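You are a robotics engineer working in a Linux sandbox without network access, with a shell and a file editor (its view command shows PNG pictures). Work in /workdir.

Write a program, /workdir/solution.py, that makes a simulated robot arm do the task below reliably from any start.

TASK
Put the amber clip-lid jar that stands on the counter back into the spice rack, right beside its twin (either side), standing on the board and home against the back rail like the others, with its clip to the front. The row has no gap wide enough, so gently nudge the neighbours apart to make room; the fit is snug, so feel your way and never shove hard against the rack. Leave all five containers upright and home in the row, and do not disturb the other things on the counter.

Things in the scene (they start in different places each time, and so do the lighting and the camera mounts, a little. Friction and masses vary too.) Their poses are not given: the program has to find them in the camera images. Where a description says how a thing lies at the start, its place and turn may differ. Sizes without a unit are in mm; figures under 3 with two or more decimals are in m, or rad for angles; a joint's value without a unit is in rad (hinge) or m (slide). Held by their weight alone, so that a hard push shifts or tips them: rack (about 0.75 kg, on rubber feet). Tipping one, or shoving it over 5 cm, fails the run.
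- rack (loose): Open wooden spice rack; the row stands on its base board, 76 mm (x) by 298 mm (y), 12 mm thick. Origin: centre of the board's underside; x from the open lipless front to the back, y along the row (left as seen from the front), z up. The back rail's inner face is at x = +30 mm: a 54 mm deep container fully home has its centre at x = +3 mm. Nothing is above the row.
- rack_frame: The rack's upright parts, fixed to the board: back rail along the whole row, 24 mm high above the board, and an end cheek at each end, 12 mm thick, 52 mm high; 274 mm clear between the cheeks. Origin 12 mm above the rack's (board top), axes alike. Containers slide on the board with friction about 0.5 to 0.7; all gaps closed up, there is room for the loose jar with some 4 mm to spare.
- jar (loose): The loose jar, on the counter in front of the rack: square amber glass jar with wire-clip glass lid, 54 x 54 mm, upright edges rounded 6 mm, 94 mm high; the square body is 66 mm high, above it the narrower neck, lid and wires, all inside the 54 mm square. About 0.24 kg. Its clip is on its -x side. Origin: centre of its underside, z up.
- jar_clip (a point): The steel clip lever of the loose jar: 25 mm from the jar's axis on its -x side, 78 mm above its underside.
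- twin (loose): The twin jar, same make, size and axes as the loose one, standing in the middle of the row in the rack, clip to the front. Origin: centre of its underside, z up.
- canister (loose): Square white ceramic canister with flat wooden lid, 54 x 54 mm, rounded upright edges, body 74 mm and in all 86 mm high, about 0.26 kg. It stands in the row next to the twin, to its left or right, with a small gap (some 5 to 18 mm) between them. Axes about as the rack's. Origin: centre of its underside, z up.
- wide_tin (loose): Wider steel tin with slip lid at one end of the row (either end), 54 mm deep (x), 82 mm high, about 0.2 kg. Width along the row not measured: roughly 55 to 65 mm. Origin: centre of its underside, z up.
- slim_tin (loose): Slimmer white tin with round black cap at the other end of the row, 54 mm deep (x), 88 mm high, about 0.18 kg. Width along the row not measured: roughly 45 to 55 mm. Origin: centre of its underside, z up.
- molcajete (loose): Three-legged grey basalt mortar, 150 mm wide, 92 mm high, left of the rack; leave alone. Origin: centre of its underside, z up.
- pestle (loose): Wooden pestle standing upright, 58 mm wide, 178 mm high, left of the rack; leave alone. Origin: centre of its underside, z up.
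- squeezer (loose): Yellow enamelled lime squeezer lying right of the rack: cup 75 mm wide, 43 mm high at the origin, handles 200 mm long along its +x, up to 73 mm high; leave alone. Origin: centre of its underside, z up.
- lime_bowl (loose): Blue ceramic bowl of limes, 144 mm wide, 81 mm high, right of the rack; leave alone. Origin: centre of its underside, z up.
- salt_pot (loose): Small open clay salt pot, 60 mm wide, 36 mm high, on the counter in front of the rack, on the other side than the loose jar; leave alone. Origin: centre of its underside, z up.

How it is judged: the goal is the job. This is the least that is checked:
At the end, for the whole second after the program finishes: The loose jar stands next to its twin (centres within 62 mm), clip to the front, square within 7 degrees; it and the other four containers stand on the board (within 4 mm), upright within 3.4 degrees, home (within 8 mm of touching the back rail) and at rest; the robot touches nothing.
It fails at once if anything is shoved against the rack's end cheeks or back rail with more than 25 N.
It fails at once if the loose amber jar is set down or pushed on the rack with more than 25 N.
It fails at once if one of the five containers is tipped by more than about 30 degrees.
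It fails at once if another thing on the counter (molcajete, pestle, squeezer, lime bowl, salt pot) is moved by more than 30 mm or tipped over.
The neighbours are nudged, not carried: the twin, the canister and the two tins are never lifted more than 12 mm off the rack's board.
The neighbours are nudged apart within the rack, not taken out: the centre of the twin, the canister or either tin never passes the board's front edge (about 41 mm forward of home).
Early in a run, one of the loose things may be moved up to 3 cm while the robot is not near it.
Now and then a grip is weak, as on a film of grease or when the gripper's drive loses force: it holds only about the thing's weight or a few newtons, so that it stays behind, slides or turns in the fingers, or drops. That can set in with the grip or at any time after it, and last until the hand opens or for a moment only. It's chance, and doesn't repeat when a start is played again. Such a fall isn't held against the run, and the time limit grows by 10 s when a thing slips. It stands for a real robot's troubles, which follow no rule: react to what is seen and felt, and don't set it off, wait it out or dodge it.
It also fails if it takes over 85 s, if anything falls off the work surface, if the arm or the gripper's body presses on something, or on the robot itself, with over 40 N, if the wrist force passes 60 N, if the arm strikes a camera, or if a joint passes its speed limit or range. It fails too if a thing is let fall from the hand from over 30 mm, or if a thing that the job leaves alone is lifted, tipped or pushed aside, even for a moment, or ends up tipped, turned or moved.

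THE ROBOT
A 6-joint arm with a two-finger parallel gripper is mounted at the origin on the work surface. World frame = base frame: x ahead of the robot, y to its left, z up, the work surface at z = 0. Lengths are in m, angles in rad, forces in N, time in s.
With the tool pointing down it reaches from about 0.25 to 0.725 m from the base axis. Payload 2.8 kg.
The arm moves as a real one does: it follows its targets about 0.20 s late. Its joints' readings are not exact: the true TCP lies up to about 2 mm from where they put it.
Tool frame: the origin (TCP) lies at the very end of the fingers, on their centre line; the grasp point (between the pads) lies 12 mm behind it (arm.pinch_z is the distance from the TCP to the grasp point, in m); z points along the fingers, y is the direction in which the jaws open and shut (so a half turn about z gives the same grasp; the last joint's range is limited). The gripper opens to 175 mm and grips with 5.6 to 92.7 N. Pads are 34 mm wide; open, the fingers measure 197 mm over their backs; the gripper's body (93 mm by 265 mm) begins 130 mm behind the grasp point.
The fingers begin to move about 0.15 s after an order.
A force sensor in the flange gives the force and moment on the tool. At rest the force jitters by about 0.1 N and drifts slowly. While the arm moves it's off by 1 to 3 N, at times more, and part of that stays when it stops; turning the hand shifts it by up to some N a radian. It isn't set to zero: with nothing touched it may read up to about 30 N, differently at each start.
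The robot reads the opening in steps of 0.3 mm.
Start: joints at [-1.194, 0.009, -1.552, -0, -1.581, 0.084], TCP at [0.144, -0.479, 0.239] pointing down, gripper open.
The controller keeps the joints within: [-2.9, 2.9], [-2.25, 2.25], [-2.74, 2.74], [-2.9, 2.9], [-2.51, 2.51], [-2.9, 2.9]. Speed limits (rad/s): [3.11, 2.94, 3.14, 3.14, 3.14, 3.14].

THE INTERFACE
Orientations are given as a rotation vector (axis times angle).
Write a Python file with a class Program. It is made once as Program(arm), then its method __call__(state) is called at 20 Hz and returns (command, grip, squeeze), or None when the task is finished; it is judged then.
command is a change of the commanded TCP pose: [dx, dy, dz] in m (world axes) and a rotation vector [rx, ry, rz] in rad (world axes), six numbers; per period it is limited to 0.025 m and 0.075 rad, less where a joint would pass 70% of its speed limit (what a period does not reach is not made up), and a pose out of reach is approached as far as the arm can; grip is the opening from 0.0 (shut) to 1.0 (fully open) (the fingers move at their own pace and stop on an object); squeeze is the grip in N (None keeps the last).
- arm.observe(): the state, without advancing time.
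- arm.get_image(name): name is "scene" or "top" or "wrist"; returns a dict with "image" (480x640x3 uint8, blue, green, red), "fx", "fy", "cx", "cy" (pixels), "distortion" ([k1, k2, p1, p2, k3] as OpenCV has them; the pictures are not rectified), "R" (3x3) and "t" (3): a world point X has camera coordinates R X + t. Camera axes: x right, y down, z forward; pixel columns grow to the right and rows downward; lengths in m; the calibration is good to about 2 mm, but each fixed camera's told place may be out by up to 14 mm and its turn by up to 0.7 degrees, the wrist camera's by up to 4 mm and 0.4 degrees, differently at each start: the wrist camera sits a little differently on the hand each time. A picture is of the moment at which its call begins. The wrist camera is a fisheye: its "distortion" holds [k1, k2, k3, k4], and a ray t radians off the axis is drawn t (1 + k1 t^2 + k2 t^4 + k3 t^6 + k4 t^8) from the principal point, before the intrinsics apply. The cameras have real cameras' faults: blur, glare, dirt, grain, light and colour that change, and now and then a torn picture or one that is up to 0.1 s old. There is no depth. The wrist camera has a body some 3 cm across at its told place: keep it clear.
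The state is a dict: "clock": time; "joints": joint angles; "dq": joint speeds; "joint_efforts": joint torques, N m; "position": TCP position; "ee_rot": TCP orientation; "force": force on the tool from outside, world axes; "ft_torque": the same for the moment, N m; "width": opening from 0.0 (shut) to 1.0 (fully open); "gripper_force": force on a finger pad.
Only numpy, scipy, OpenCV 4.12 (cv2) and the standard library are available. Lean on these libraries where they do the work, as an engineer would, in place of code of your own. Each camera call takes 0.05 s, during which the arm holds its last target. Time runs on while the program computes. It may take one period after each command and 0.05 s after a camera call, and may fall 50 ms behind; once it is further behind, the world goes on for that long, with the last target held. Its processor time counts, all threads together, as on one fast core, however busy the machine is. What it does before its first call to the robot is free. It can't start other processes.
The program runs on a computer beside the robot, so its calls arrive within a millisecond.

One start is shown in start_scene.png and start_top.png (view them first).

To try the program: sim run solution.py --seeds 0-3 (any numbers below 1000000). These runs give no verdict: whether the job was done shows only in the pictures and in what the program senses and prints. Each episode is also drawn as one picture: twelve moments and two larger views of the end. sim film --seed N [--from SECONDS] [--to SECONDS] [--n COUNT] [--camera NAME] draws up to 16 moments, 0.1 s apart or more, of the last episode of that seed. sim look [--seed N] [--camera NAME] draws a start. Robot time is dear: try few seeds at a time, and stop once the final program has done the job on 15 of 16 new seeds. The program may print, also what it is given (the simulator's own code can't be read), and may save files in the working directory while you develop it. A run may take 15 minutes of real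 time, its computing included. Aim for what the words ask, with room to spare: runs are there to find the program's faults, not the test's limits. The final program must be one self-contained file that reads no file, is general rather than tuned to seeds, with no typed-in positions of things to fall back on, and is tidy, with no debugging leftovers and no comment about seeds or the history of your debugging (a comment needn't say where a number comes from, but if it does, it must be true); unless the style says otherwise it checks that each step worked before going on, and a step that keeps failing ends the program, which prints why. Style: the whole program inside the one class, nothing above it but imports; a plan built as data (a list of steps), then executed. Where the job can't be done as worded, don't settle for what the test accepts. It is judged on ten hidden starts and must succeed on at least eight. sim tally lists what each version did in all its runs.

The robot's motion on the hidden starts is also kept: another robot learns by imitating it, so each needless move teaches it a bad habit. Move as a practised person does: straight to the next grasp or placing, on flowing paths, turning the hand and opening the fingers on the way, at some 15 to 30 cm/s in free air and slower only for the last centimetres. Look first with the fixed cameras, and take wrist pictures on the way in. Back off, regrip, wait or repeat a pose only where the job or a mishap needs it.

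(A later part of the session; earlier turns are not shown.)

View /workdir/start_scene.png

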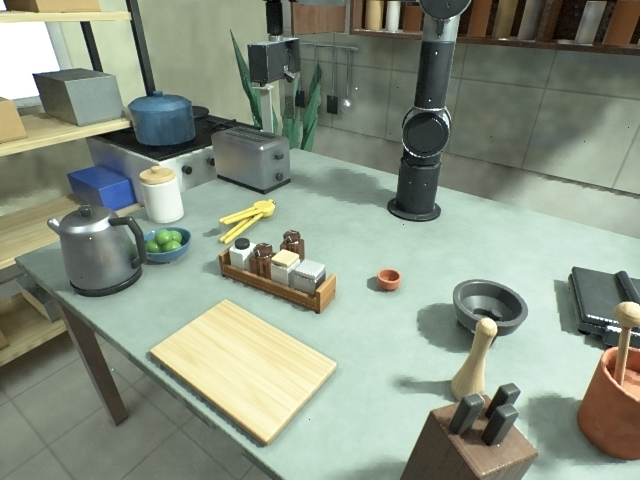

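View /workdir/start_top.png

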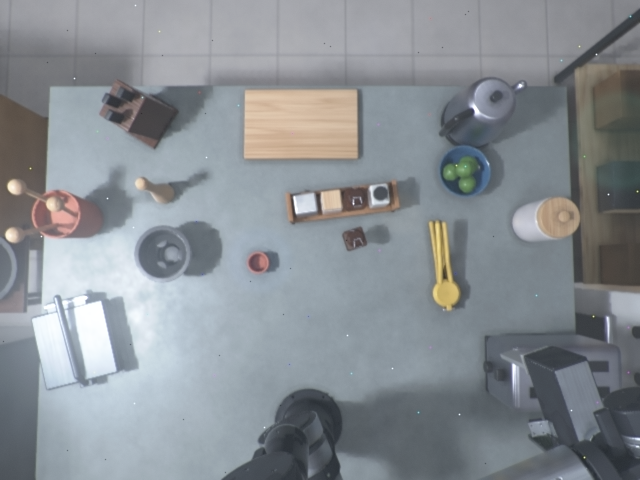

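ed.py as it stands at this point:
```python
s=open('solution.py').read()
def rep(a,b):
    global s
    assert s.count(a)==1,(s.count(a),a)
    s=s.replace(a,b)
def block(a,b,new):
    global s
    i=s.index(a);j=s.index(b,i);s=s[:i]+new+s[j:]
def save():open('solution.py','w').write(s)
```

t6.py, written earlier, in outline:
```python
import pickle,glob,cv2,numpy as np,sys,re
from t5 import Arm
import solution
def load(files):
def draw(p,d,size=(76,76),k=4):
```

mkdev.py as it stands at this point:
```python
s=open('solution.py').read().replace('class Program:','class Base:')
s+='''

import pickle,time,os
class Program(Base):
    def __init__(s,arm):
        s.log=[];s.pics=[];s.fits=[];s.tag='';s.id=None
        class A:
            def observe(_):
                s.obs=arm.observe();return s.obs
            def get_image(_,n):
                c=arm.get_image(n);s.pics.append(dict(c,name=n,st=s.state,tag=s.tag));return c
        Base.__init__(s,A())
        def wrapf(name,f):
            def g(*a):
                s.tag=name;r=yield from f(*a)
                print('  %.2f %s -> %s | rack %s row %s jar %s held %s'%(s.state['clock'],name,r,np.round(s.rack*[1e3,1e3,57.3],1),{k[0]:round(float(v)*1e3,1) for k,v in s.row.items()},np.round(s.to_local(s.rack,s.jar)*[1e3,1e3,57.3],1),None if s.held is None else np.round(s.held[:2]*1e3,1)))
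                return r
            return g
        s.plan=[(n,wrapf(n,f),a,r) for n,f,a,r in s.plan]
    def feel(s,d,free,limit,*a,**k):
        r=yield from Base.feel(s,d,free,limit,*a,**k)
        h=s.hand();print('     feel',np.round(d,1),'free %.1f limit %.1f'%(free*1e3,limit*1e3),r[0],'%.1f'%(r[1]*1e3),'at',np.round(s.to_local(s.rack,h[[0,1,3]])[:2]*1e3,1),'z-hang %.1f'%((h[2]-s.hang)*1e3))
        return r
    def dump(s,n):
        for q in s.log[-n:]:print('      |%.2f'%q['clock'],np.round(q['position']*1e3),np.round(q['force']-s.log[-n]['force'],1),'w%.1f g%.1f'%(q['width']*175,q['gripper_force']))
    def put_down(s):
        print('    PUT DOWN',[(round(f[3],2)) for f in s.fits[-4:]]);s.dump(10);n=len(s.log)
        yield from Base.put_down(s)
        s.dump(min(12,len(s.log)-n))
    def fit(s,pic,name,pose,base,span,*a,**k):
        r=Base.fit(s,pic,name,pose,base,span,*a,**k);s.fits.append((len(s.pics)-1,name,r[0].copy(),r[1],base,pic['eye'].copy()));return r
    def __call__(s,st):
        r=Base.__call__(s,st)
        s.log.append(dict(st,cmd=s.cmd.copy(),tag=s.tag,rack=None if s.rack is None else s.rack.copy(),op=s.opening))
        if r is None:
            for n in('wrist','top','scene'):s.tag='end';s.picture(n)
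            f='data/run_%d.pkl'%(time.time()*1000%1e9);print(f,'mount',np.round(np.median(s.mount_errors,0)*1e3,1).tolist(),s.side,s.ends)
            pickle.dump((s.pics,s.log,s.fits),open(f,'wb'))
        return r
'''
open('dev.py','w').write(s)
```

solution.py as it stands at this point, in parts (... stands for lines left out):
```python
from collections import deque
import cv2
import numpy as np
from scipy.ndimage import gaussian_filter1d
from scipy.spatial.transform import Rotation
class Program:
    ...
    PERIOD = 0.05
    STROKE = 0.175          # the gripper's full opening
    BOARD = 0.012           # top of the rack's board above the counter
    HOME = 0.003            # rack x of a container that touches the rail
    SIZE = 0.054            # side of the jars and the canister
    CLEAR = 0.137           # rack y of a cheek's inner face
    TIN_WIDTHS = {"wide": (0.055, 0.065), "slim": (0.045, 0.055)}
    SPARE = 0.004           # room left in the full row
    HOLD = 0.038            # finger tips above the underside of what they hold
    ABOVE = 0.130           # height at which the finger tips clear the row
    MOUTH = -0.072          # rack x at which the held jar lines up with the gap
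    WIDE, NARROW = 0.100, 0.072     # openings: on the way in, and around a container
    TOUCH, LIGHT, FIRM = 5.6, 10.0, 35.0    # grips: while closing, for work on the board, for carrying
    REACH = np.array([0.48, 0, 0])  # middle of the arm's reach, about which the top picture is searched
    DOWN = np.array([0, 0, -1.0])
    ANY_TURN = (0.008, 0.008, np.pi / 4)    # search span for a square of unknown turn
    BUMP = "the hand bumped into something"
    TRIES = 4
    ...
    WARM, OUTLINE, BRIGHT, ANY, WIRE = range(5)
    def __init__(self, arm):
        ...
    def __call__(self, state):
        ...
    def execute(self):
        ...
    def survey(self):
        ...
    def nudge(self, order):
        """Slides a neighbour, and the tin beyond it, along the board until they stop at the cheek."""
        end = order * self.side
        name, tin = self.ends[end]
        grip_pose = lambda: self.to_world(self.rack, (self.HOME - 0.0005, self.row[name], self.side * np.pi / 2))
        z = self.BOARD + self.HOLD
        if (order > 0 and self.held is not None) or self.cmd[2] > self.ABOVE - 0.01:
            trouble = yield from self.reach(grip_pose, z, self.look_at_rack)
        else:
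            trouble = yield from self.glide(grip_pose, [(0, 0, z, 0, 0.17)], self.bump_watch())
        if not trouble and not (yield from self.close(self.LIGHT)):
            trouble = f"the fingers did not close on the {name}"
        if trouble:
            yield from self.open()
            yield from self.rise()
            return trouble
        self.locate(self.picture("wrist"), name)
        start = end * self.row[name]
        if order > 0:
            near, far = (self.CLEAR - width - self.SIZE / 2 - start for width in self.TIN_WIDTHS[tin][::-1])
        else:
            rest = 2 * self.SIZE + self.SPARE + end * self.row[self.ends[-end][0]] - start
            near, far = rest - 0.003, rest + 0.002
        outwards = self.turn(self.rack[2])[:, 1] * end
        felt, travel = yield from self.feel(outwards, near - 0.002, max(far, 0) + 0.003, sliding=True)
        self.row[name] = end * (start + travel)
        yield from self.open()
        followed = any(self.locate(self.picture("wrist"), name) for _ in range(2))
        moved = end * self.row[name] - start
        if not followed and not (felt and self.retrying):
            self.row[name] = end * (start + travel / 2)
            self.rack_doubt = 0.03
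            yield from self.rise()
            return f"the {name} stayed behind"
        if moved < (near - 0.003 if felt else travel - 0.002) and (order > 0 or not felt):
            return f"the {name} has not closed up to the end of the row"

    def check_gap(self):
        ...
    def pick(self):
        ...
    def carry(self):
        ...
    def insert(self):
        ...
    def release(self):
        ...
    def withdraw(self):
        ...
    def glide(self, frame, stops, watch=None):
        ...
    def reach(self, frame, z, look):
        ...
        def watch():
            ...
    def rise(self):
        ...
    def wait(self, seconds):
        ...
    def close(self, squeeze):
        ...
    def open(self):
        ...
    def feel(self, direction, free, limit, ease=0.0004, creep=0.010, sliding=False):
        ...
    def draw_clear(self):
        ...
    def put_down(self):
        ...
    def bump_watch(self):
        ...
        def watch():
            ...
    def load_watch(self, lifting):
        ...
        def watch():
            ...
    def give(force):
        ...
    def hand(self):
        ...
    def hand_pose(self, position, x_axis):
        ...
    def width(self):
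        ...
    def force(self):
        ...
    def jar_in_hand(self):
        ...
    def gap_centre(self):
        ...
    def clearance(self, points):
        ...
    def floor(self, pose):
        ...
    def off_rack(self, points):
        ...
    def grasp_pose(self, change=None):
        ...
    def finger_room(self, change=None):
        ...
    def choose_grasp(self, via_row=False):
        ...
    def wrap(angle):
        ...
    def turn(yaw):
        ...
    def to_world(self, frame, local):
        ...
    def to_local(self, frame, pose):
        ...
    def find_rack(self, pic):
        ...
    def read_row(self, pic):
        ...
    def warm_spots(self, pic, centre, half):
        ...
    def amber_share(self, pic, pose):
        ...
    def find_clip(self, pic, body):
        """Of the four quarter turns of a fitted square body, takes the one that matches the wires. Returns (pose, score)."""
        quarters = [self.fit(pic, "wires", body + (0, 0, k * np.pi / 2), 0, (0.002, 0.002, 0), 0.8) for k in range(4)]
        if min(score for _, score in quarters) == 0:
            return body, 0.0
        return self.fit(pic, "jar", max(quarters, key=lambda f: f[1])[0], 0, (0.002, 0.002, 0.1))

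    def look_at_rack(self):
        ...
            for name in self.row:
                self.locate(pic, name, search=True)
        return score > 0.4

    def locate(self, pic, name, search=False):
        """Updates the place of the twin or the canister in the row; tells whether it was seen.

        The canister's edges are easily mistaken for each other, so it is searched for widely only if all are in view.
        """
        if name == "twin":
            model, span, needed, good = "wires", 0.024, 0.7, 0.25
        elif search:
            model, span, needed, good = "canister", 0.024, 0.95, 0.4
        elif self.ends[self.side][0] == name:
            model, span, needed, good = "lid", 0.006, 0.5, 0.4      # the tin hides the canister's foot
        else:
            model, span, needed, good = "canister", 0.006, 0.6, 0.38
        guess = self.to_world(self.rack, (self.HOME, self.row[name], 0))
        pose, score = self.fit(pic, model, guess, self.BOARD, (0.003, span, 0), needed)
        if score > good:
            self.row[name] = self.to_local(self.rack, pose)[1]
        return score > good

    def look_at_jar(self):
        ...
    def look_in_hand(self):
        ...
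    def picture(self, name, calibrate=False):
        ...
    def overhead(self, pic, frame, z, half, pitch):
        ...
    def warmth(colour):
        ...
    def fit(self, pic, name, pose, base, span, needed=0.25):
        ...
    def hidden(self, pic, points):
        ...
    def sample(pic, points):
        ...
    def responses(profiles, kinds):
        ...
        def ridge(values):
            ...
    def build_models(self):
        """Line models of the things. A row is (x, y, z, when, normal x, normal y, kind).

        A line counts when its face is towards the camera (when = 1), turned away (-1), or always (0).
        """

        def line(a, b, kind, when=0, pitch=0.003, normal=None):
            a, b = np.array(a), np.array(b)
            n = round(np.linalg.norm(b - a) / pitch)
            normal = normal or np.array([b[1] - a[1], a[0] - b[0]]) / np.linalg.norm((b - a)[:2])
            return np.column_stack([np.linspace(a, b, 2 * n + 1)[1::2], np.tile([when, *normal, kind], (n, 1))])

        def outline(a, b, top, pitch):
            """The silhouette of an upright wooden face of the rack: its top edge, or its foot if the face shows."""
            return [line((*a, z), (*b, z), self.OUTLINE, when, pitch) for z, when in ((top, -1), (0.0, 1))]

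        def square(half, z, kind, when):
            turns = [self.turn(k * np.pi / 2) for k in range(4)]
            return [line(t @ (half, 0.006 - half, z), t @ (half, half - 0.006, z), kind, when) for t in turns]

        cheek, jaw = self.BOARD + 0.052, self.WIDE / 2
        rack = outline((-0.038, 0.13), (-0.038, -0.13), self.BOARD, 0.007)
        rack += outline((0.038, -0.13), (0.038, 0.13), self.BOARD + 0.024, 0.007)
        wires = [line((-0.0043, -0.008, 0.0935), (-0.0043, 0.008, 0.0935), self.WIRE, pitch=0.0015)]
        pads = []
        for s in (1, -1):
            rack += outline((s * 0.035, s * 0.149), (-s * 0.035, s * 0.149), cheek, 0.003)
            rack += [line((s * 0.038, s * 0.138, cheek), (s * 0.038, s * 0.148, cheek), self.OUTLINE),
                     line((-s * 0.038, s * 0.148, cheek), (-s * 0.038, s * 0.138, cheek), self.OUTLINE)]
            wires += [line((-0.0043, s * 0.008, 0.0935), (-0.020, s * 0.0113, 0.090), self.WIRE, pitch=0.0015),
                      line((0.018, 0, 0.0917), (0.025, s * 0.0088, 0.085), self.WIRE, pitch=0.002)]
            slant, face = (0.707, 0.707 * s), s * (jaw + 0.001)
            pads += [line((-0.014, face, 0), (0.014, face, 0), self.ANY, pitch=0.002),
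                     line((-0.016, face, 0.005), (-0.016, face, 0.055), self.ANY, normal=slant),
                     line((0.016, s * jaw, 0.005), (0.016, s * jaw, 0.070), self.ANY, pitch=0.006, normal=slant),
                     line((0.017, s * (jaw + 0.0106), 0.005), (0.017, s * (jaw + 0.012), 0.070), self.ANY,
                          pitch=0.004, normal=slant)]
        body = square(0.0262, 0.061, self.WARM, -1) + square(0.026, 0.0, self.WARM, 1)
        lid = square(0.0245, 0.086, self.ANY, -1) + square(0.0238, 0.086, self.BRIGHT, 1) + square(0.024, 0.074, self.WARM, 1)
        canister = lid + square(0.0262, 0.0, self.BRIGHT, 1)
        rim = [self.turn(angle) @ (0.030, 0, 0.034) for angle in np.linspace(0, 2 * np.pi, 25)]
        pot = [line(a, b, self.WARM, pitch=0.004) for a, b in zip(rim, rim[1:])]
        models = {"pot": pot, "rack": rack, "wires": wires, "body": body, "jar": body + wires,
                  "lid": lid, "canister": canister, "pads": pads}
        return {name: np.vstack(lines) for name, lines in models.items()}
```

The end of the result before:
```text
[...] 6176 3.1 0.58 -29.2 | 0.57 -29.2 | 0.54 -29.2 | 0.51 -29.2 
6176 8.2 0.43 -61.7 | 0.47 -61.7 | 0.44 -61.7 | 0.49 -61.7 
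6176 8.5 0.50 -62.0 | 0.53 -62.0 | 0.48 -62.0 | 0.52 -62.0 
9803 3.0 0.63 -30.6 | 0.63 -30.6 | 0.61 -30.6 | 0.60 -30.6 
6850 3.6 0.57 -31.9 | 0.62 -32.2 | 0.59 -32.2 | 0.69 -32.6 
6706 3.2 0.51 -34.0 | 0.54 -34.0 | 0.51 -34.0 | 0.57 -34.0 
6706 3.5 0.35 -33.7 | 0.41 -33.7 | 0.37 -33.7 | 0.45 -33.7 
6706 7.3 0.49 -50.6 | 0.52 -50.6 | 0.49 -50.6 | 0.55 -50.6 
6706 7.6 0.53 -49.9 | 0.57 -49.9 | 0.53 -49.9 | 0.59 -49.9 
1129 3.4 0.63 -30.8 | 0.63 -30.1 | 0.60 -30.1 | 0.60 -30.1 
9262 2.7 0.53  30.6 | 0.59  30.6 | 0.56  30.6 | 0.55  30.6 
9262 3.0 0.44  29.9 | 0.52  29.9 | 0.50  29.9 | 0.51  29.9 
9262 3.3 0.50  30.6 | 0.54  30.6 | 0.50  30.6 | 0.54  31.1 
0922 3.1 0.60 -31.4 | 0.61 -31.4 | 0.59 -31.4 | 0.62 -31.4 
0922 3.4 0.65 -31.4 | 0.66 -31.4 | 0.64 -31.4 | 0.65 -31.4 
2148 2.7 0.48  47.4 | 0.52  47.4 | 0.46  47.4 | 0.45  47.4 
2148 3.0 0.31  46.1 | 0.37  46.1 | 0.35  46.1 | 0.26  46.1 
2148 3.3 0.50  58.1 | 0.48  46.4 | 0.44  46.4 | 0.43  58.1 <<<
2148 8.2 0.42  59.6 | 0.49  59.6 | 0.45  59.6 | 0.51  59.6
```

```bash
cd /workdir && cat > e_final5.py <<'EOF'
from ed import *
rep('''            model, span, needed, good = "canister", 0.024, 0.95, 0.4
''','''            model, span, needed, good = "canister from above", 0.024 if self.retrying else 0.009, 0.95, 0.4
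''')
rep('''        The canister's edges are easily mistaken for each other, so it is searched for widely only if all are in view.
''','''        The canister's edges are easily mistaken for others, so a wide search needs a mishap and all of them in view.
''')
rep('''        lid = square(0.0245, 0.086, self.ANY, -1) + square(0.0238, 0.086, self.BRIGHT, 1) + square(0.024, 0.074, self.WARM, 1)
''','''        far_edges = square(0.0245, 0.086, self.ANY, -1)
        lid = far_edges + square(0.0238, 0.086, self.BRIGHT, 1) + square(0.024, 0.074, self.WARM, 1)
''')
rep('''"canister": canister, "pads": pads}''','''"canister": canister, "canister from above": canister + far_edges, "pads": pads}''')
save()
EOF
python3 e_final5.py; rm -f racks.pkl; mv data/run_*.pkl old/; python3 mkdev.py;  sim run dev.py --seeds 214 | grep -v 'picture:' | sed 's/| rack.*row {/{/'; md5sum solution.py; sim run solution.py --seeds 216-220 | grep -v picture:
```

```text
seed 214: ran (27.4 s)
  peaks (forces smoothed over 0.04 s; joint_speed as a share of its limit): {'wrist_N': 9.54, 'joint_speed': 0.41}
  printed:
      0.05 survey -> None {'c': 36.5, 't': -29.0} jar [  -7.1 -212.8 -116.3] held None
         feel [-0.1  1.   0. ] free 21.7 limit 36.7 True 27.8 at [ 1.  65.5] z-hang 13.5
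      7.00 nudge first neighbour -> the canister stayed behind {'c': 45.2, 't': -30.1} jar [  -4.  -212.9 -115.5] held None
    7.0 s, nudge first neighbour: the canister stayed behind
         feel [-0.1  1.   0. ] free -12.8 limit 3.0 False 3.1 at [ 2.3 69.4] z-hang 13.4
      10.40 nudge first neighbour -> the canister stayed behind {'c': 67.3, 't': -30.1} jar [  -4.  -212.9 -115.5] held None
    10.4 s, nudge first neighbour: the canister stayed behind
         feel [-0.1  1.   0. ] free -12.6 limit 3.0 True -0.2 at [ 2.6 65.4] z-hang 13.2
      12.60 nudge first neighbour -> None {'c': 66.0, 't': -30.1} jar [  -4.  -212.9 -115.5] held None
         feel [ 0.1 -1.  -0. ] free 10.2 limit 20.2 True 17.3 at [  2.3 -47.3] z-hang 12.5
      15.70 nudge second neighbour -> None {'c': 66.0, 't': -48.5} jar [  -4.  -212.9 -115.5] held None
      15.70 check gap -> None {'c': 66.0, 't': -48.5} jar [  -4.  -212.9 -115.5] held None
      19.10 pick jar -> None {'c': 66.0, 't': -48.5} jar [ -24.  -207.5 -119.4] held [-0.3  0. ]
      21.70 carry jar -> None {'c': 66.0, 't': -48.5} jar [ -24.  -207.5 -119.4] held [-0.3  0. ]
         feel [ 0.  0. -1.] free 0.0 limit 6.0 True 2.2 at [0.2 8.1] z-hang 12.2
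         feel [1.  0.1 0. ] free 0.0 limit 8.0 True 3.9 at [3.6 8.2] z-hang 13.6
      24.60 insert jar -> None {'c': 66.0, 't': -48.5} jar [ -24.  -207.5 -119.4] held [-0.3  0. ]
      24.85 release jar -> None {'c': 66.0, 't': -48.5} jar [ 3.6  7.9 -0. ] held [-0.3  0. ]
    The jar is home beside its twin.
    data/run_225774200.pkl mount [-0.0, 1.2, 1.5] 1 {1: ('canister', 'slim'), -1: ('twin', 'wide')}
1 run
a039830028e02f74634e8e6f0de2efba  solution.py
seed 216: ran (20.65 s)
  peaks (forces smoothed over 0.04 s; joint_speed as a share of its limit): {'wrist_N': 6.02, 'joint_speed': 0.52}
  printed:
    11.7 s, pick jar: the wrist camera does not find it, or the fingers have no room
    The jar is home beside its twin.
seed 217: ran (21.53 s, 0.08 s of it while the program computed)
  peaks (forces smoothed over 0.04 s; joint_speed as a share of its limit): {'wrist_N': 8.7, 'joint_speed': 0.37}
  printed:
    The jar is home beside its twin.
seed 218: ran (19.7 s)
  peaks (forces smoothed over 0.04 s; joint_speed as a share of its limit): {'wrist_N': 5.44, 'joint_speed': 0.47}
  printed:
    The jar is home beside its twin.
seed 219: ran (21.55 s, 0.05 s of it while the program computed)
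  peaks (forces smoothed over 0.04 s; joint_speed as a share of its limit): {'wrist_N': 6.45, 'joint_speed': 0.38}
  printed:
    The jar is home beside its twin.
seed 220: ran (23.05 s)
  peaks (forces smoothed over 0.04 s; joint_speed as a share of its limit): {'wrist_N': 9.97, 'joint_speed': 0.4}
  printed:
    9.2 s, nudge second neighbour: the twin has not closed up to the end of the row
    The jar is home beside its twin.
5 run
```

```bash
cd /workdir && python3 t6.py 'lid|canister' data/run_225774200.pkl; cp pics/T.png pics/T1.png;  sed 's/^        s.log.append(dict(st/        if st["clock"]>13.5:r=None\n        s.log.append(dict(st/' dev.py > short.py && sim run short.py --seeds 216 | grep -v picture: ; f=$(ls -t data/run_* | head -1); python3 - $f <<'EOF'
import t6,solution,sys
p=solution.Program(None);D=[d for d in t6.load(sys.argv[1:]) if d['tag']=='pick jar']
for d in D:print('%.2f'%d['t'],d['name'],d['pose']*t6.U,'%.2f'%d['score'],d['pic']['hand']*[1e3,1e3,1e3,57.3])
t6.sheet([t6.draw(p,d) for d in D if d['name']!='wires'][:24])
EOF
```

View /workdir/pics/T1.png

View /workdir/pics/T.png

```text
4200 2.70 nudge first neighbour canister from above [492.2  22.    8.4] 0.51 v 0.75
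4200 3.00 nudge first neighbour canister from above [490.3  21.5   8.2] 0.37 v 0.45
4200 3.30 nudge first neighbour canister from above [489.2  21.7   8.2] 0.46 v 0.34
4200 4.15 nudge first neighbour lid [492.7  16.1   8.2] 0.41 v 0.00
4200 6.05 nudge first neighbour lid [488.5  44.3   8.2] 0.24 v 0.01
4200 6.05 nudge first neighbour lid [489.9  44.5   8.2] 0.24 v 0.01
4200 7.20 nudge first neighbour canister from above [486.3  50.7   8.2] 0.51 v 0.05
4200 7.50 nudge first neighbour canister from above [485.5  51.3   8.2] 0.46 v 0.15
4200 8.60 nudge first neighbour lid [488.   51.6   8.2] 0.51 v 0.00
4200 9.45 nudge first neighbour lid [486.5  51.8   8.2] 0.39 v 0.01
4200 9.45 nudge first neighbour lid [486.1  51.8   8.2] 0.39 v 0.01
4200 10.60 nudge first neighbour canister from above [486.2  50.5   8.2] 0.50 v 0.05
4200 10.90 nudge first neighbour canister from above [486.1  51.2   8.2] 0.46 v 0.20
4200 11.95 nudge first neighbour lid [488.   51.5   8.2] 0.60 v 0.00
4200 12.60 nudge first neighbour lid [486.8  51.8   8.2] 0.53 v 0.01
seed 216: ran (15.05 s)
  peaks (forces smoothed over 0.04 s; joint_speed as a share of its limit): {'wrist_N': 5.99, 'joint_speed': 0.52}
  printed:
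      0.05 survey -> None | rack [647.4   6.9   2.5] row {'c': 34.7, 't': -30.8} jar [-138.8 -184.9   79.1] held None
         feel [ 0. -1. -0.] free 19.0 limit 34.0 True 29.1 at [  1.9 -63.9] z-hang 13.5
      6.65 nudge first neighbour -> None | rack [ 6.52e+02 -2.00e-01  1.50e+00] row {'c': 34.7, 't': -61.8} jar [-135.7 -187.2   80. ] held None
         feel [-0.  1.  0.] free 11.5 limit 21.5 True 15.2 at [ 1.9 50.1] z-hang 12.7
      9.45 nudge second neighbour -> None | rack [ 6.52e+02 -2.00e-01  1.50e+00] row {'c': 50.3, 't': -61.8} jar [-135.7 -187.2   80. ] held None
      9.45 check gap -> None | rack [ 6.52e+02 -2.00e-01  1.50e+00] row {'c': 50.3, 't': -61.8} jar [-135.7 -187.2   80. ] held None
      11.85 pick jar -> the wrist camera does not find it, or the fingers have no room | rack [ 6.52e+02 -2.00e-01  1.50e+00] row {'c': 50.3, 't': -61.8} jar [-140.3 -200.5   80. ] held None
    11.8 s, pick jar: the wrist camera does not find it, or the fingers have no room
      13.50 pick jar -> None | rack [ 6.52e+02 -2.00e-01  1.50e+00] row {'c': 50.3, 't': -61.8} jar [-139.5 -201.    78.2] held [-1.  0.]
    data/run_226283159.pkl mount [-1.6, 2.1, 3.0] -1 {1: ('canister', 'wide'), -1: ('twin', 'slim')}
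1 run
11.00 body [ 520.1 -188.3   78.7] 0.28 [ 559.9 -122.2  168.   -31. ]
11.00 body [ 517.1 -204.4   79.6] 0.64 [ 559.9 -122.2  168.   -31. ]
11.00 wires [ 517.1 -204.4   79.6] 0.00 [ 559.9 -122.2  168.   -31. ]
11.00 wires [ 517.1 -204.4  169.6] 0.00 [ 559.9 -122.2  168.   -31. ]
11.00 wires [ 517.1 -204.4  259.6] 0.00 [ 559.9 -122.2  168.   -31. ]
11.00 wires [ 517.1 -204.4  349.6] 0.00 [ 559.9 -122.2  168.   -31. ]
11.20 body [ 517.1 -204.4   78.7] 0.61 [ 541.2 -157.9  164.6  -19.9]
11.20 wires [ 517.8 -204.6   78.7] 0.52 [ 541.2 -157.9  164.6  -19.9]
11.20 wires [ 515.7 -203.1  168.7] 0.02 [ 541.2 -157.9  164.6  -19.9]
11.20 wires [ 517.1 -204.4  258.7] 0.00 [ 541.2 -157.9  164.6  -19.9]
11.20 wires [ 514.8 -205.7  348.7] 0.06 [ 541.2 -157.9  164.6  -19.9]
12.05 body [ 517.5 -204.8   79.8] 0.58 [ 522.8 -193.8  148.5  -11.2]
12.05 wires [ 517.9 -204.9   79.8] 0.54 [ 522.8 -193.8  148.5  -11.2]
12.05 wires [ 519.5 -205.2  169.8] 0.02 [ 522.8 -193.8  148.5  -11.2]
12.05 wires [ 519.5 -205.2  259.8] 0.03 [ 522.8 -193.8  148.5  -11.2]
12.05 wires [ 515.3 -206.1  349.8] 0.04 [ 522.8 -193.8  148.5  -11.2]
12.05 jar [ 517.9 -204.9   79.8] 0.57 [ 522.8 -193.8  148.5  -11.2]
12.35 body [ 517.9 -204.9   79.8] 0.60 [ 520.9 -199.6  151.2  -10.2]
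12.35 wires [ 517.9 -204.9   79.8] 0.56 [ 520.9 -199.6  151.2  -10.2]
12.35 wires [ 519.5 -205.5  169.8] 0.03 [ 520.9 -199.6  151.2  -10.2]
12.35 wires [ 519.8 -205.2  259.8] 0.03 [ 520.9 -199.6  151.2  -10.2]
12.35 wires [ 516.3 -202.6  349.8] 0.05 [ 520.9 -199.6  151.2  -10.2]
12.35 jar [ 517.9 -204.9   79.8] 0.57 [ 520.9 -199.6  151.2  -10.2]
13.50 wires [ 517.3 -204.8   79.8] 0.55 [ 518.2 -205.    39.2  -10.2]
```

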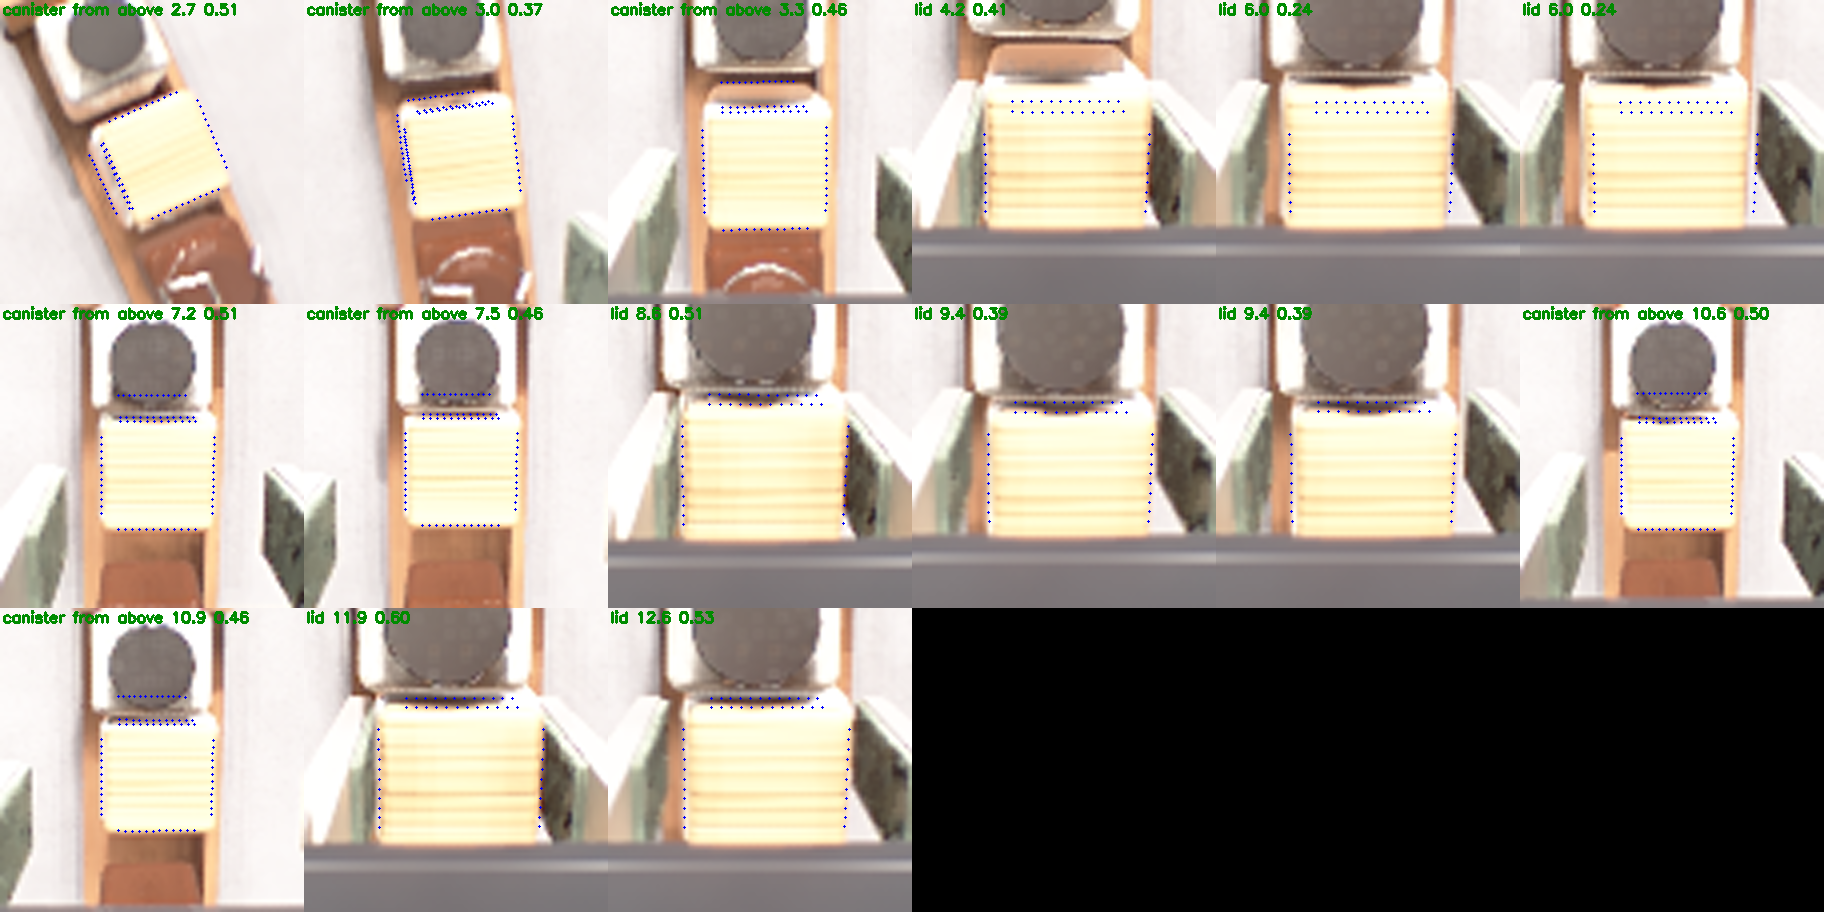

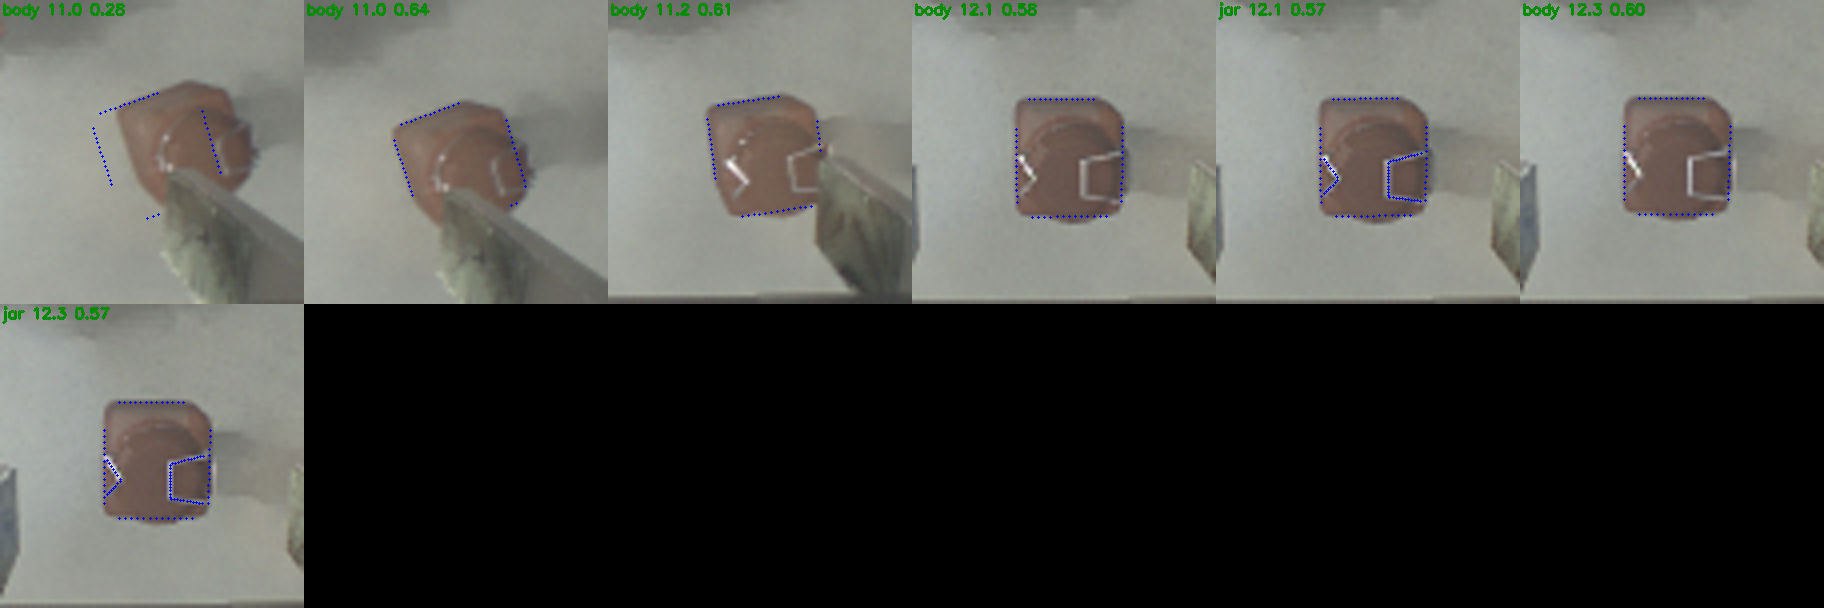

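```bash
cd /workdir && cat > e_final6.py <<'EOF'
from ed import *
rep('''        if min(score for _, score in quarters) == 0:
            return body, 0.0
        return self.fit(pic, "jar", max(quarters, key=lambda f: f[1])[0], 0, (0.002, 0.002, 0.1))
''','''        pose, best = max(quarters, key=lambda f: f[1])
        if best < 0.3 and min(score for _, score in quarters) == 0:
            return body, 0.0    # the right turn may be one that a finger hides
        return self.fit(pic, "jar", pose, 0, (0.002, 0.002, 0.1))
''')
rep('''        self.locate(self.picture("wrist"), name)
        start = end''','''        if order < 0:
            self.locate(self.picture("wrist"), name)    # the hand hid this one in the views from above
        start = end''')
rep("        if not followed and not (felt and self.retrying):","        if not followed and not felt:")
rep('''"lid", 0.006, 0.5, 0.4      #''','''"lid", 0.006, 0.5, 0.45     #''')
rep('''"canister", 0.006, 0.6, 0.38''','''"canister", 0.006, 0.6, 0.42''')
rep("the hand hid this one in the views from above","the hand may have hidden it in the views from above")
save()
EOF
python3 e_final6.py; python3 mkdev.py; mv data/run_*.pkl old/; md5sum solution.py; sim run solution.py --seeds 221-228 | grep -v picture:
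```

```text
b2fa9f9cf63c571533e8ef51be47e473  solution.py
seed 221: ran (21.05 s)
  peaks (forces smoothed over 0.04 s; joint_speed as a share of its limit): {'wrist_N': 5.66, 'joint_speed': 0.3}
  printed:
    The jar is home beside its twin.
seed 222: ran (21.85 s, 0.05 s of it while the program computed)
  peaks (forces smoothed over 0.04 s; joint_speed as a share of its limit): {'wrist_N': 5.55, 'joint_speed': 0.42}
  printed:
    The jar is home beside its twin.
seed 223: ran (18.52 s, 0.07 s of it while the program computed)
  peaks (forces smoothed over 0.04 s; joint_speed as a share of its limit): {'wrist_N': 6.21, 'joint_speed': 0.31}
  printed:
    The jar is home beside its twin.
seed 224: ran (23.51 s, 0.06 s of it while the program computed)
  peaks (forces smoothed over 0.04 s; joint_speed as a share of its limit): {'wrist_N': 5.21, 'joint_speed': 0.4}
  printed:
    7.1 s, nudge first neighbour: the twin has not closed up to the end of the row
    12.1 s, nudge second neighbour: the canister has not closed up to the end of the row
    The jar is home beside its twin.
seed 225: ran (20.1 s)
  peaks (forces smoothed over 0.04 s; joint_speed as a share of its limit): {'wrist_N': 5.39, 'joint_speed': 0.44}
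  printed:
    The jar is home beside its twin.
seed 226: ran (20.05 s)
  peaks (forces smoothed over 0.04 s; joint_speed as a share of its limit): {'wrist_N': 7.09, 'joint_speed': 0.28}
  printed:
    The jar is home beside its twin.
seed 227: ran (19.4 s)
  peaks (forces smoothed over 0.04 s; joint_speed as a share of its limit): {'wrist_N': 6.48, 'joint_speed': 0.23}
  printed:
    The jar is home beside its twin.
seed 228: ran (22.3 s, 0.05 s of it while the program computed)
  peaks (forces smoothed over 0.04 s; joint_speed as a share of its limit): {'wrist_N': 5.85, 'joint_speed': 0.23}
  printed:
    10.0 s, nudge second neighbour: the twin has not closed up to the end of the row
    The jar is home beside its twin.
8 run
```

```bash
cd /workdir && sed 's/^        s.log.append(dict(st/        if s.tag=="pick jar":r=None\n        s.log.append(dict(st/' dev.py > short.py && sim run short.py --seeds 220,224,228 | grep -v picture: | sed 's/| rack.*row {/{/'; ls pics/film_*_22[1-8].png
```

```text
seed 220: ran (10.45 s)
  peaks (forces smoothed over 0.04 s; joint_speed as a share of its limit): {'wrist_N': 9.65, 'joint_speed': 0.26}
  printed:
      0.05 survey -> None {'c': 34.2, 't': -31.3} jar [-34.2 281.7 -60.9] held None
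         feel [-0.2  1.   0. ] free 11.5 limit 26.5 True 17.6 at [ 0.1 49.4] z-hang 14.1
      5.75 nudge first neighbour -> None {'c': 51.5, 't': -36.9} jar [-40.3 280.9 -59.7] held None
         feel [ 0.2 -1.  -0. ] free 18.7 limit 28.7 True 26.0 at [  2.6 -62.9] z-hang 12.4
      8.95 nudge second neighbour -> None {'c': 51.5, 't': -63.5} jar [-40.3 280.9 -59.7] held None
      8.95 check gap -> None {'c': 51.5, 't': -63.5} jar [-40.3 280.9 -59.7] held None
    data/run_226766846.pkl mount [-0.3, -2.8, 2.2] 1 {1: ('canister', 'wide'), -1: ('twin', 'slim')}
seed 224: ran (10.55 s)
  peaks (forces smoothed over 0.04 s; joint_speed as a share of its limit): {'wrist_N': 5.91, 'joint_speed': 0.2}
  printed:
      0.05 survey -> None {'c': -31.3, 't': 34.2} jar [-119.8  167.   -49.6] held None
         feel [0.2 1.  0. ] free 9.5 limit 24.5 True 16.2 at [ 1.6 49.8] z-hang 13.9
      6.15 nudge first neighbour -> None {'c': -33.9, 't': 49.5} jar [-123.2  164.6  -48.4] held None
         feel [-0.2 -1.  -0. ] free 22.0 limit 32.0 True 25.7 at [  2.6 -59.9] z-hang 12.2
      9.05 nudge second neighbour -> None {'c': -62.3, 't': 49.5} jar [-123.2  164.6  -48.4] held None
      9.05 check gap -> None {'c': -62.3, 't': 49.5} jar [-123.2  164.6  -48.4] held None
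    data/run_226769587.pkl mount [3.2, 3.0, 0.7] 1 {1: ('twin', 'wide'), -1: ('canister', 'slim')}
seed 228: ran (10.8 s)
  peaks (forces smoothed over 0.04 s; joint_speed as a share of its limit): {'wrist_N': 7.45, 'joint_speed': 0.23}
  printed:
      0.05 survey -> None {'c': -27.8, 't': 37.7} jar [-163.3 -169.4    5.5] held None
         feel [-0.1 -1.  -0. ] free 22.7 limit 37.7 True 32.7 at [  0.7 -63.2] z-hang 14.0
      6.40 nudge first neighbour -> None {'c': -62.6, 't': 37.7} jar [-163.2 -169.4    5.5] held None
         feel [0.1 1.  0. ] free 15.3 limit 25.3 True 18.7 at [ 2.2 56.5] z-hang 12.2
      9.30 nudge second neighbour -> None {'c': -62.6, 't': 49.1} jar [-163.2 -169.4    5.5] held None
      9.30 check gap -> None {'c': -62.6, 't': 49.1} jar [-163.2 -169.4    5.5] held None
    data/run_226772956.pkl mount [-1.9, -1.9, -1.5] -1 {1: ('twin', 'wide'), -1: ('canister', 'slim')}
3 run
pics/film_130_221.png
pics/film_130_222.png
pics/film_130_223.png
pics/film_130_224.png
pics/film_130_225.png
pics/film_130_226.png
pics/film_130_227.png
pics/film_130_228.png
pics/film_133_224.png
pics/film_133_228.png
```

```bash
cd /workdir && md5sum solution.py; sim run solution.py --seeds 229-236 | grep -v picture:; ls pics/film_*_23[0-6].png
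```

```text
b2fa9f9cf63c571533e8ef51be47e473  solution.py
seed 229: ran (21.15 s)
  peaks (forces smoothed over 0.04 s; joint_speed as a share of its limit): {'wrist_N': 6.85, 'joint_speed': 0.5}
  printed:
    The jar is home beside its twin.
seed 230: ran (20.65 s)
  peaks (forces smoothed over 0.04 s; joint_speed as a share of its limit): {'wrist_N': 8.48, 'joint_speed': 0.36}
  printed:
    The jar is home beside its twin.
seed 231: ran (20.65 s)
  peaks (forces smoothed over 0.04 s; joint_speed as a share of its limit): {'wrist_N': 8.22, 'joint_speed': 0.23}
  printed:
    The jar is home beside its twin.
seed 232: ran (22.85 s)
  peaks (forces smoothed over 0.04 s; joint_speed as a share of its limit): {'wrist_N': 5.28, 'joint_speed': 0.39}
  printed:
    The jar is home beside its twin.
seed 233: ran (18.8 s)
  peaks (forces smoothed over 0.04 s; joint_speed as a share of its limit): {'wrist_N': 6.36, 'joint_speed': 0.37}
  printed:
    The jar is home beside its twin.
seed 234: ran (21.65 s)
  peaks (forces smoothed over 0.04 s; joint_speed as a share of its limit): {'wrist_N': 10.44, 'joint_speed': 0.36}
  printed:
    The jar is home beside its twin.
seed 235: ran (20.9 s)
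  peaks (forces smoothed over 0.04 s; joint_speed as a share of its limit): {'wrist_N': 8.84, 'joint_speed': 0.38}
  printed:
    The jar is home beside its twin.
seed 236: ran (19.85 s)
  peaks (forces smoothed over 0.04 s; joint_speed as a share of its limit): {'wrist_N': 9.32, 'joint_speed': 0.52}
  printed:
    The jar is home beside its twin.
8 run
pics/film_141_230.png
pics/film_141_231.png
pics/film_141_232.png
pics/film_141_233.png
pics/film_141_234.png
pics/film_141_235.png
pics/film_141_236.png
```

```bash
cd /workdir && python3 - <<'EOF'
import cv2,numpy as np,glob
A=[]
for s in range(221,237):
    im=cv2.imread('pics/film_%d_%d.png'%(130 if s<229 else 141,s))
    a=cv2.resize(im[450+85:450+175,900+85:900+205],(400,300),interpolation=cv2.INTER_CUBIC)
    b=cv2.resize(im[835:935,280:325],(135,300),interpolation=cv2.INTER_CUBIC)
    cv2.putText(a,str(s),(2,16),0,.6,(0,0,255),2);A.append(np.hstack([a,b]))
cv2.imwrite('pics/T.png',np.vstack([np.hstack(A[i:i+4]) for i in range(0,16,4)]))
EOF
sim tally | tail -16; python3 -m py_compile solution.py; grep -n -i "seed\|debug\|pickle\|open(" solution.py; awk 'length>128{print FNR": "length}' solution.py; sed -n 1,12p solution.py
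```

View /workdir/pics/T.png

```text
versions 1-13: 89 runs
version 14, inj_mid.py: 2 runs, on seeds 112,122; peak wrist force 12 N, highest fall 33 mm, largest shift of a thing to be left alone 0 mm
version 15, solution.py: 4 runs, on seeds 200-203; peak wrist force 11 N, highest fall 0 mm, largest shift of a thing to be left alone 0 mm
version 16, dev.py: 2 runs, on seeds 200,202; peak wrist force 11 N, highest fall 0 mm, largest shift of a thing to be left alone 0 mm
version 17, solution.py: 6 runs, on seeds 204-209; peak wrist force 60 N, highest fall 0 mm, largest shift of a thing to be left alone 0 mm
version 18, dev.py: 5 runs, on seeds 204,208,210,212,214; peak wrist force 10 N, highest fall 0 mm, largest shift of a thing to be left alone 0 mm
version 19, solution.py: 6 runs, on seeds 210-215; peak wrist force 9 N, highest fall 0 mm, largest shift of a thing to be left alone 0 mm
version 20, short.py: 1 runs, on seeds 214; peak wrist force 8 N, highest fall 0 mm, largest shift of a thing to be left alone 0 mm
version 21, dev.py: 1 runs, on seeds 214; peak wrist force 10 N, highest fall 0 mm, largest shift of a thing to be left alone 0 mm
version 22, solution.py: 5 runs, on seeds 216-220; peak wrist force 10 N, highest fall 0 mm, largest shift of a thing to be left alone 0 mm
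version 23, short.py: 1 runs, on seeds 216; peak wrist force 6 N, highest fall 0 mm, largest shift of a thing to be left alone 0 mm
version 24, solution.py as it stands: 16 runs, on seeds 221-236; peak wrist force 10 N, highest fall 0 mm, largest shift of a thing to be left alone 0 mm
version 25, short.py: 3 runs, on seeds 220,224,228; peak wrist force 10 N, highest fall 0 mm, largest shift of a thing to be left alone 0 mm
148:            yield from self.open()
162:        yield from self.open()
200:        yield from self.open()
266:        yield from self.open()
371:    def open(self):
413:        yield from self.open()
433:        yield from self.open()
from collections import deque

import cv2
import numpy as np
from scipy.ndimage import gaussian_filter1d
from scipy.spatial.transform import Rotation


class Program:
    """Puts the loose jar back into the spice rack, between its twin and the canister.

    The fingers straddle the row, front and back. They slide the twin and the canister apart along
```

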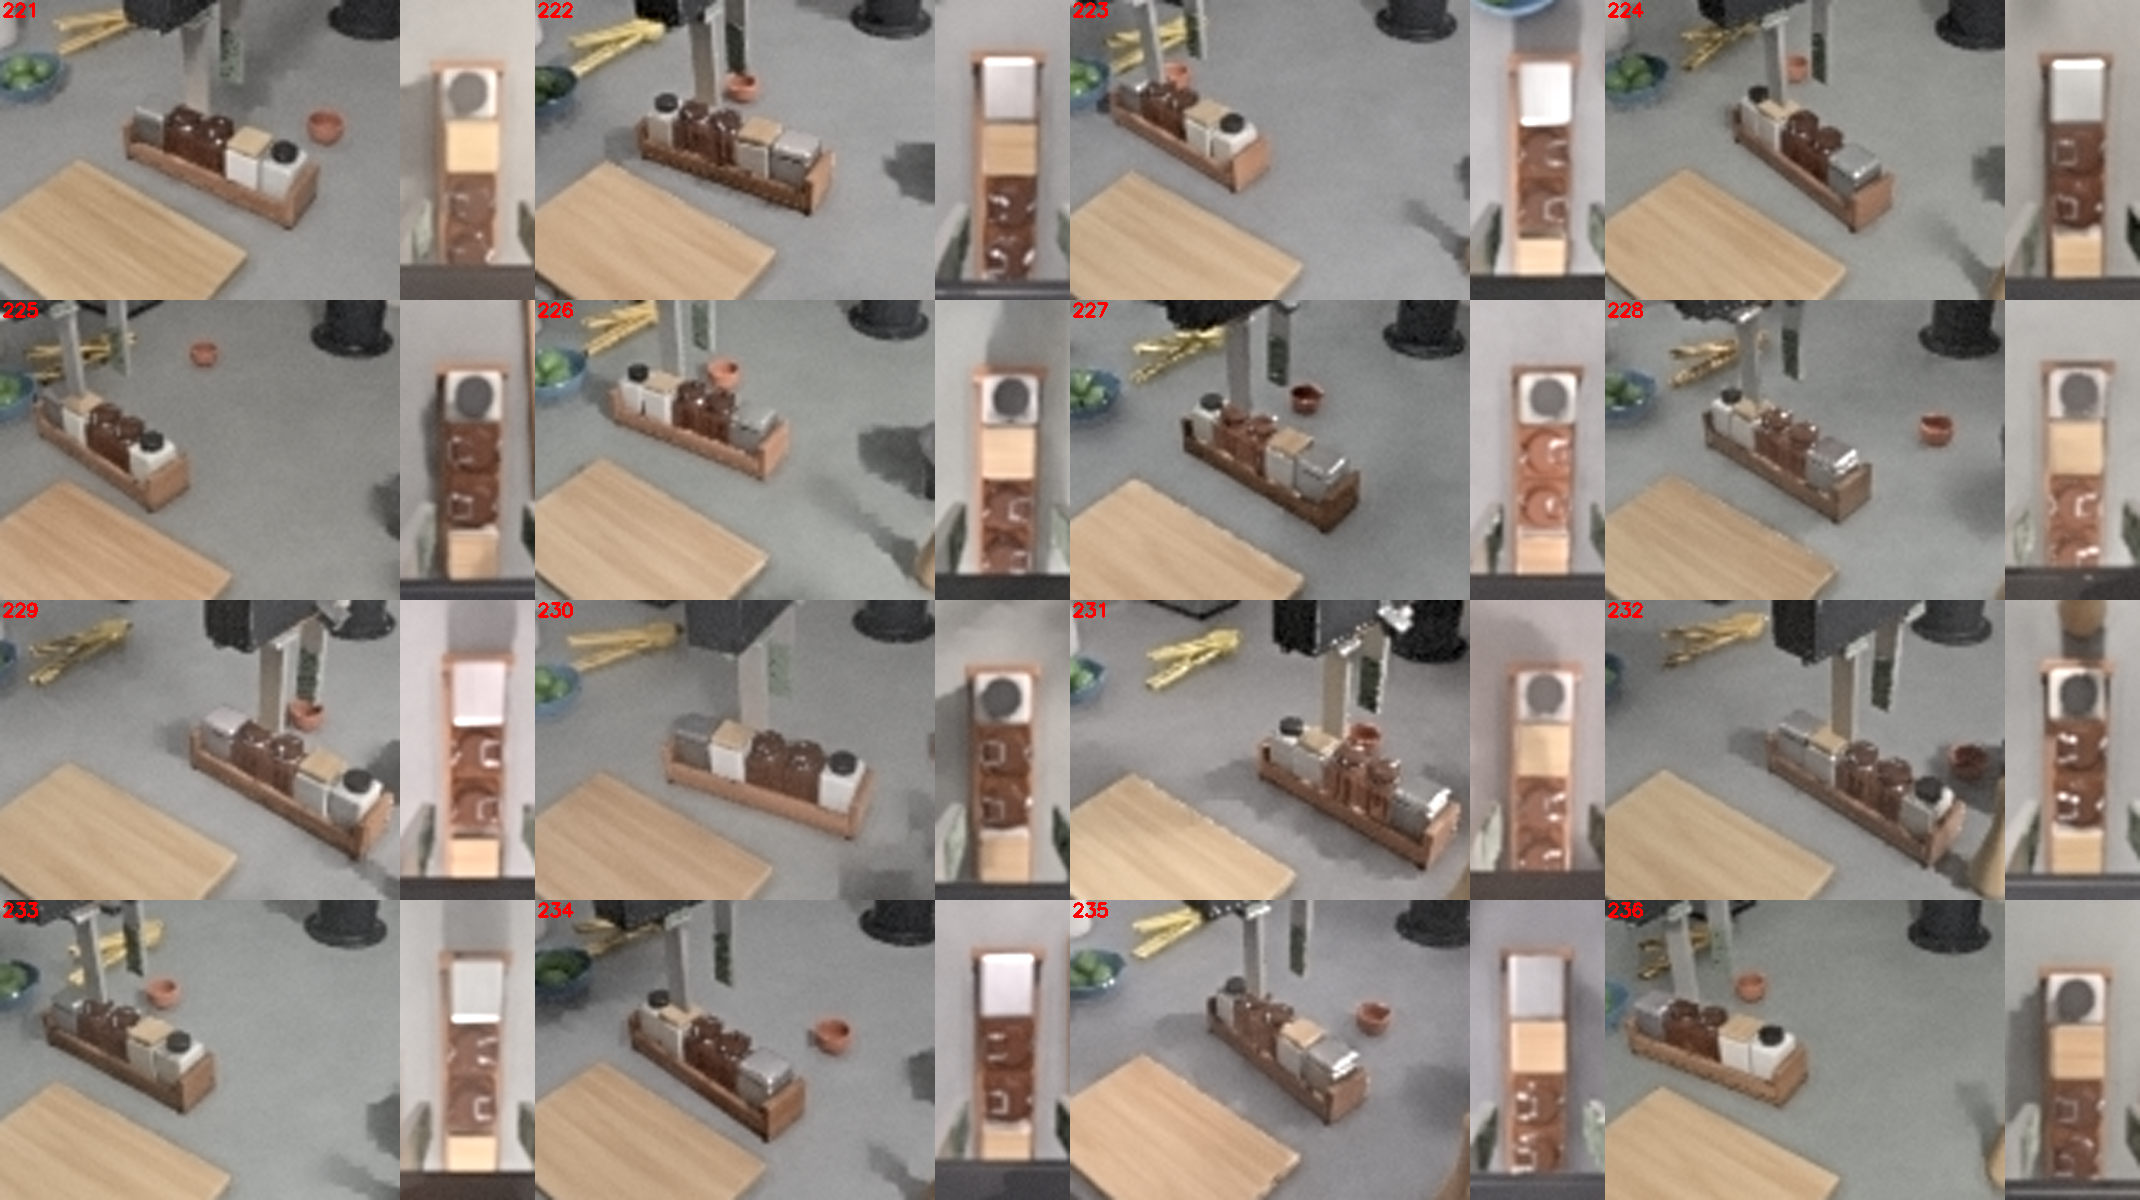

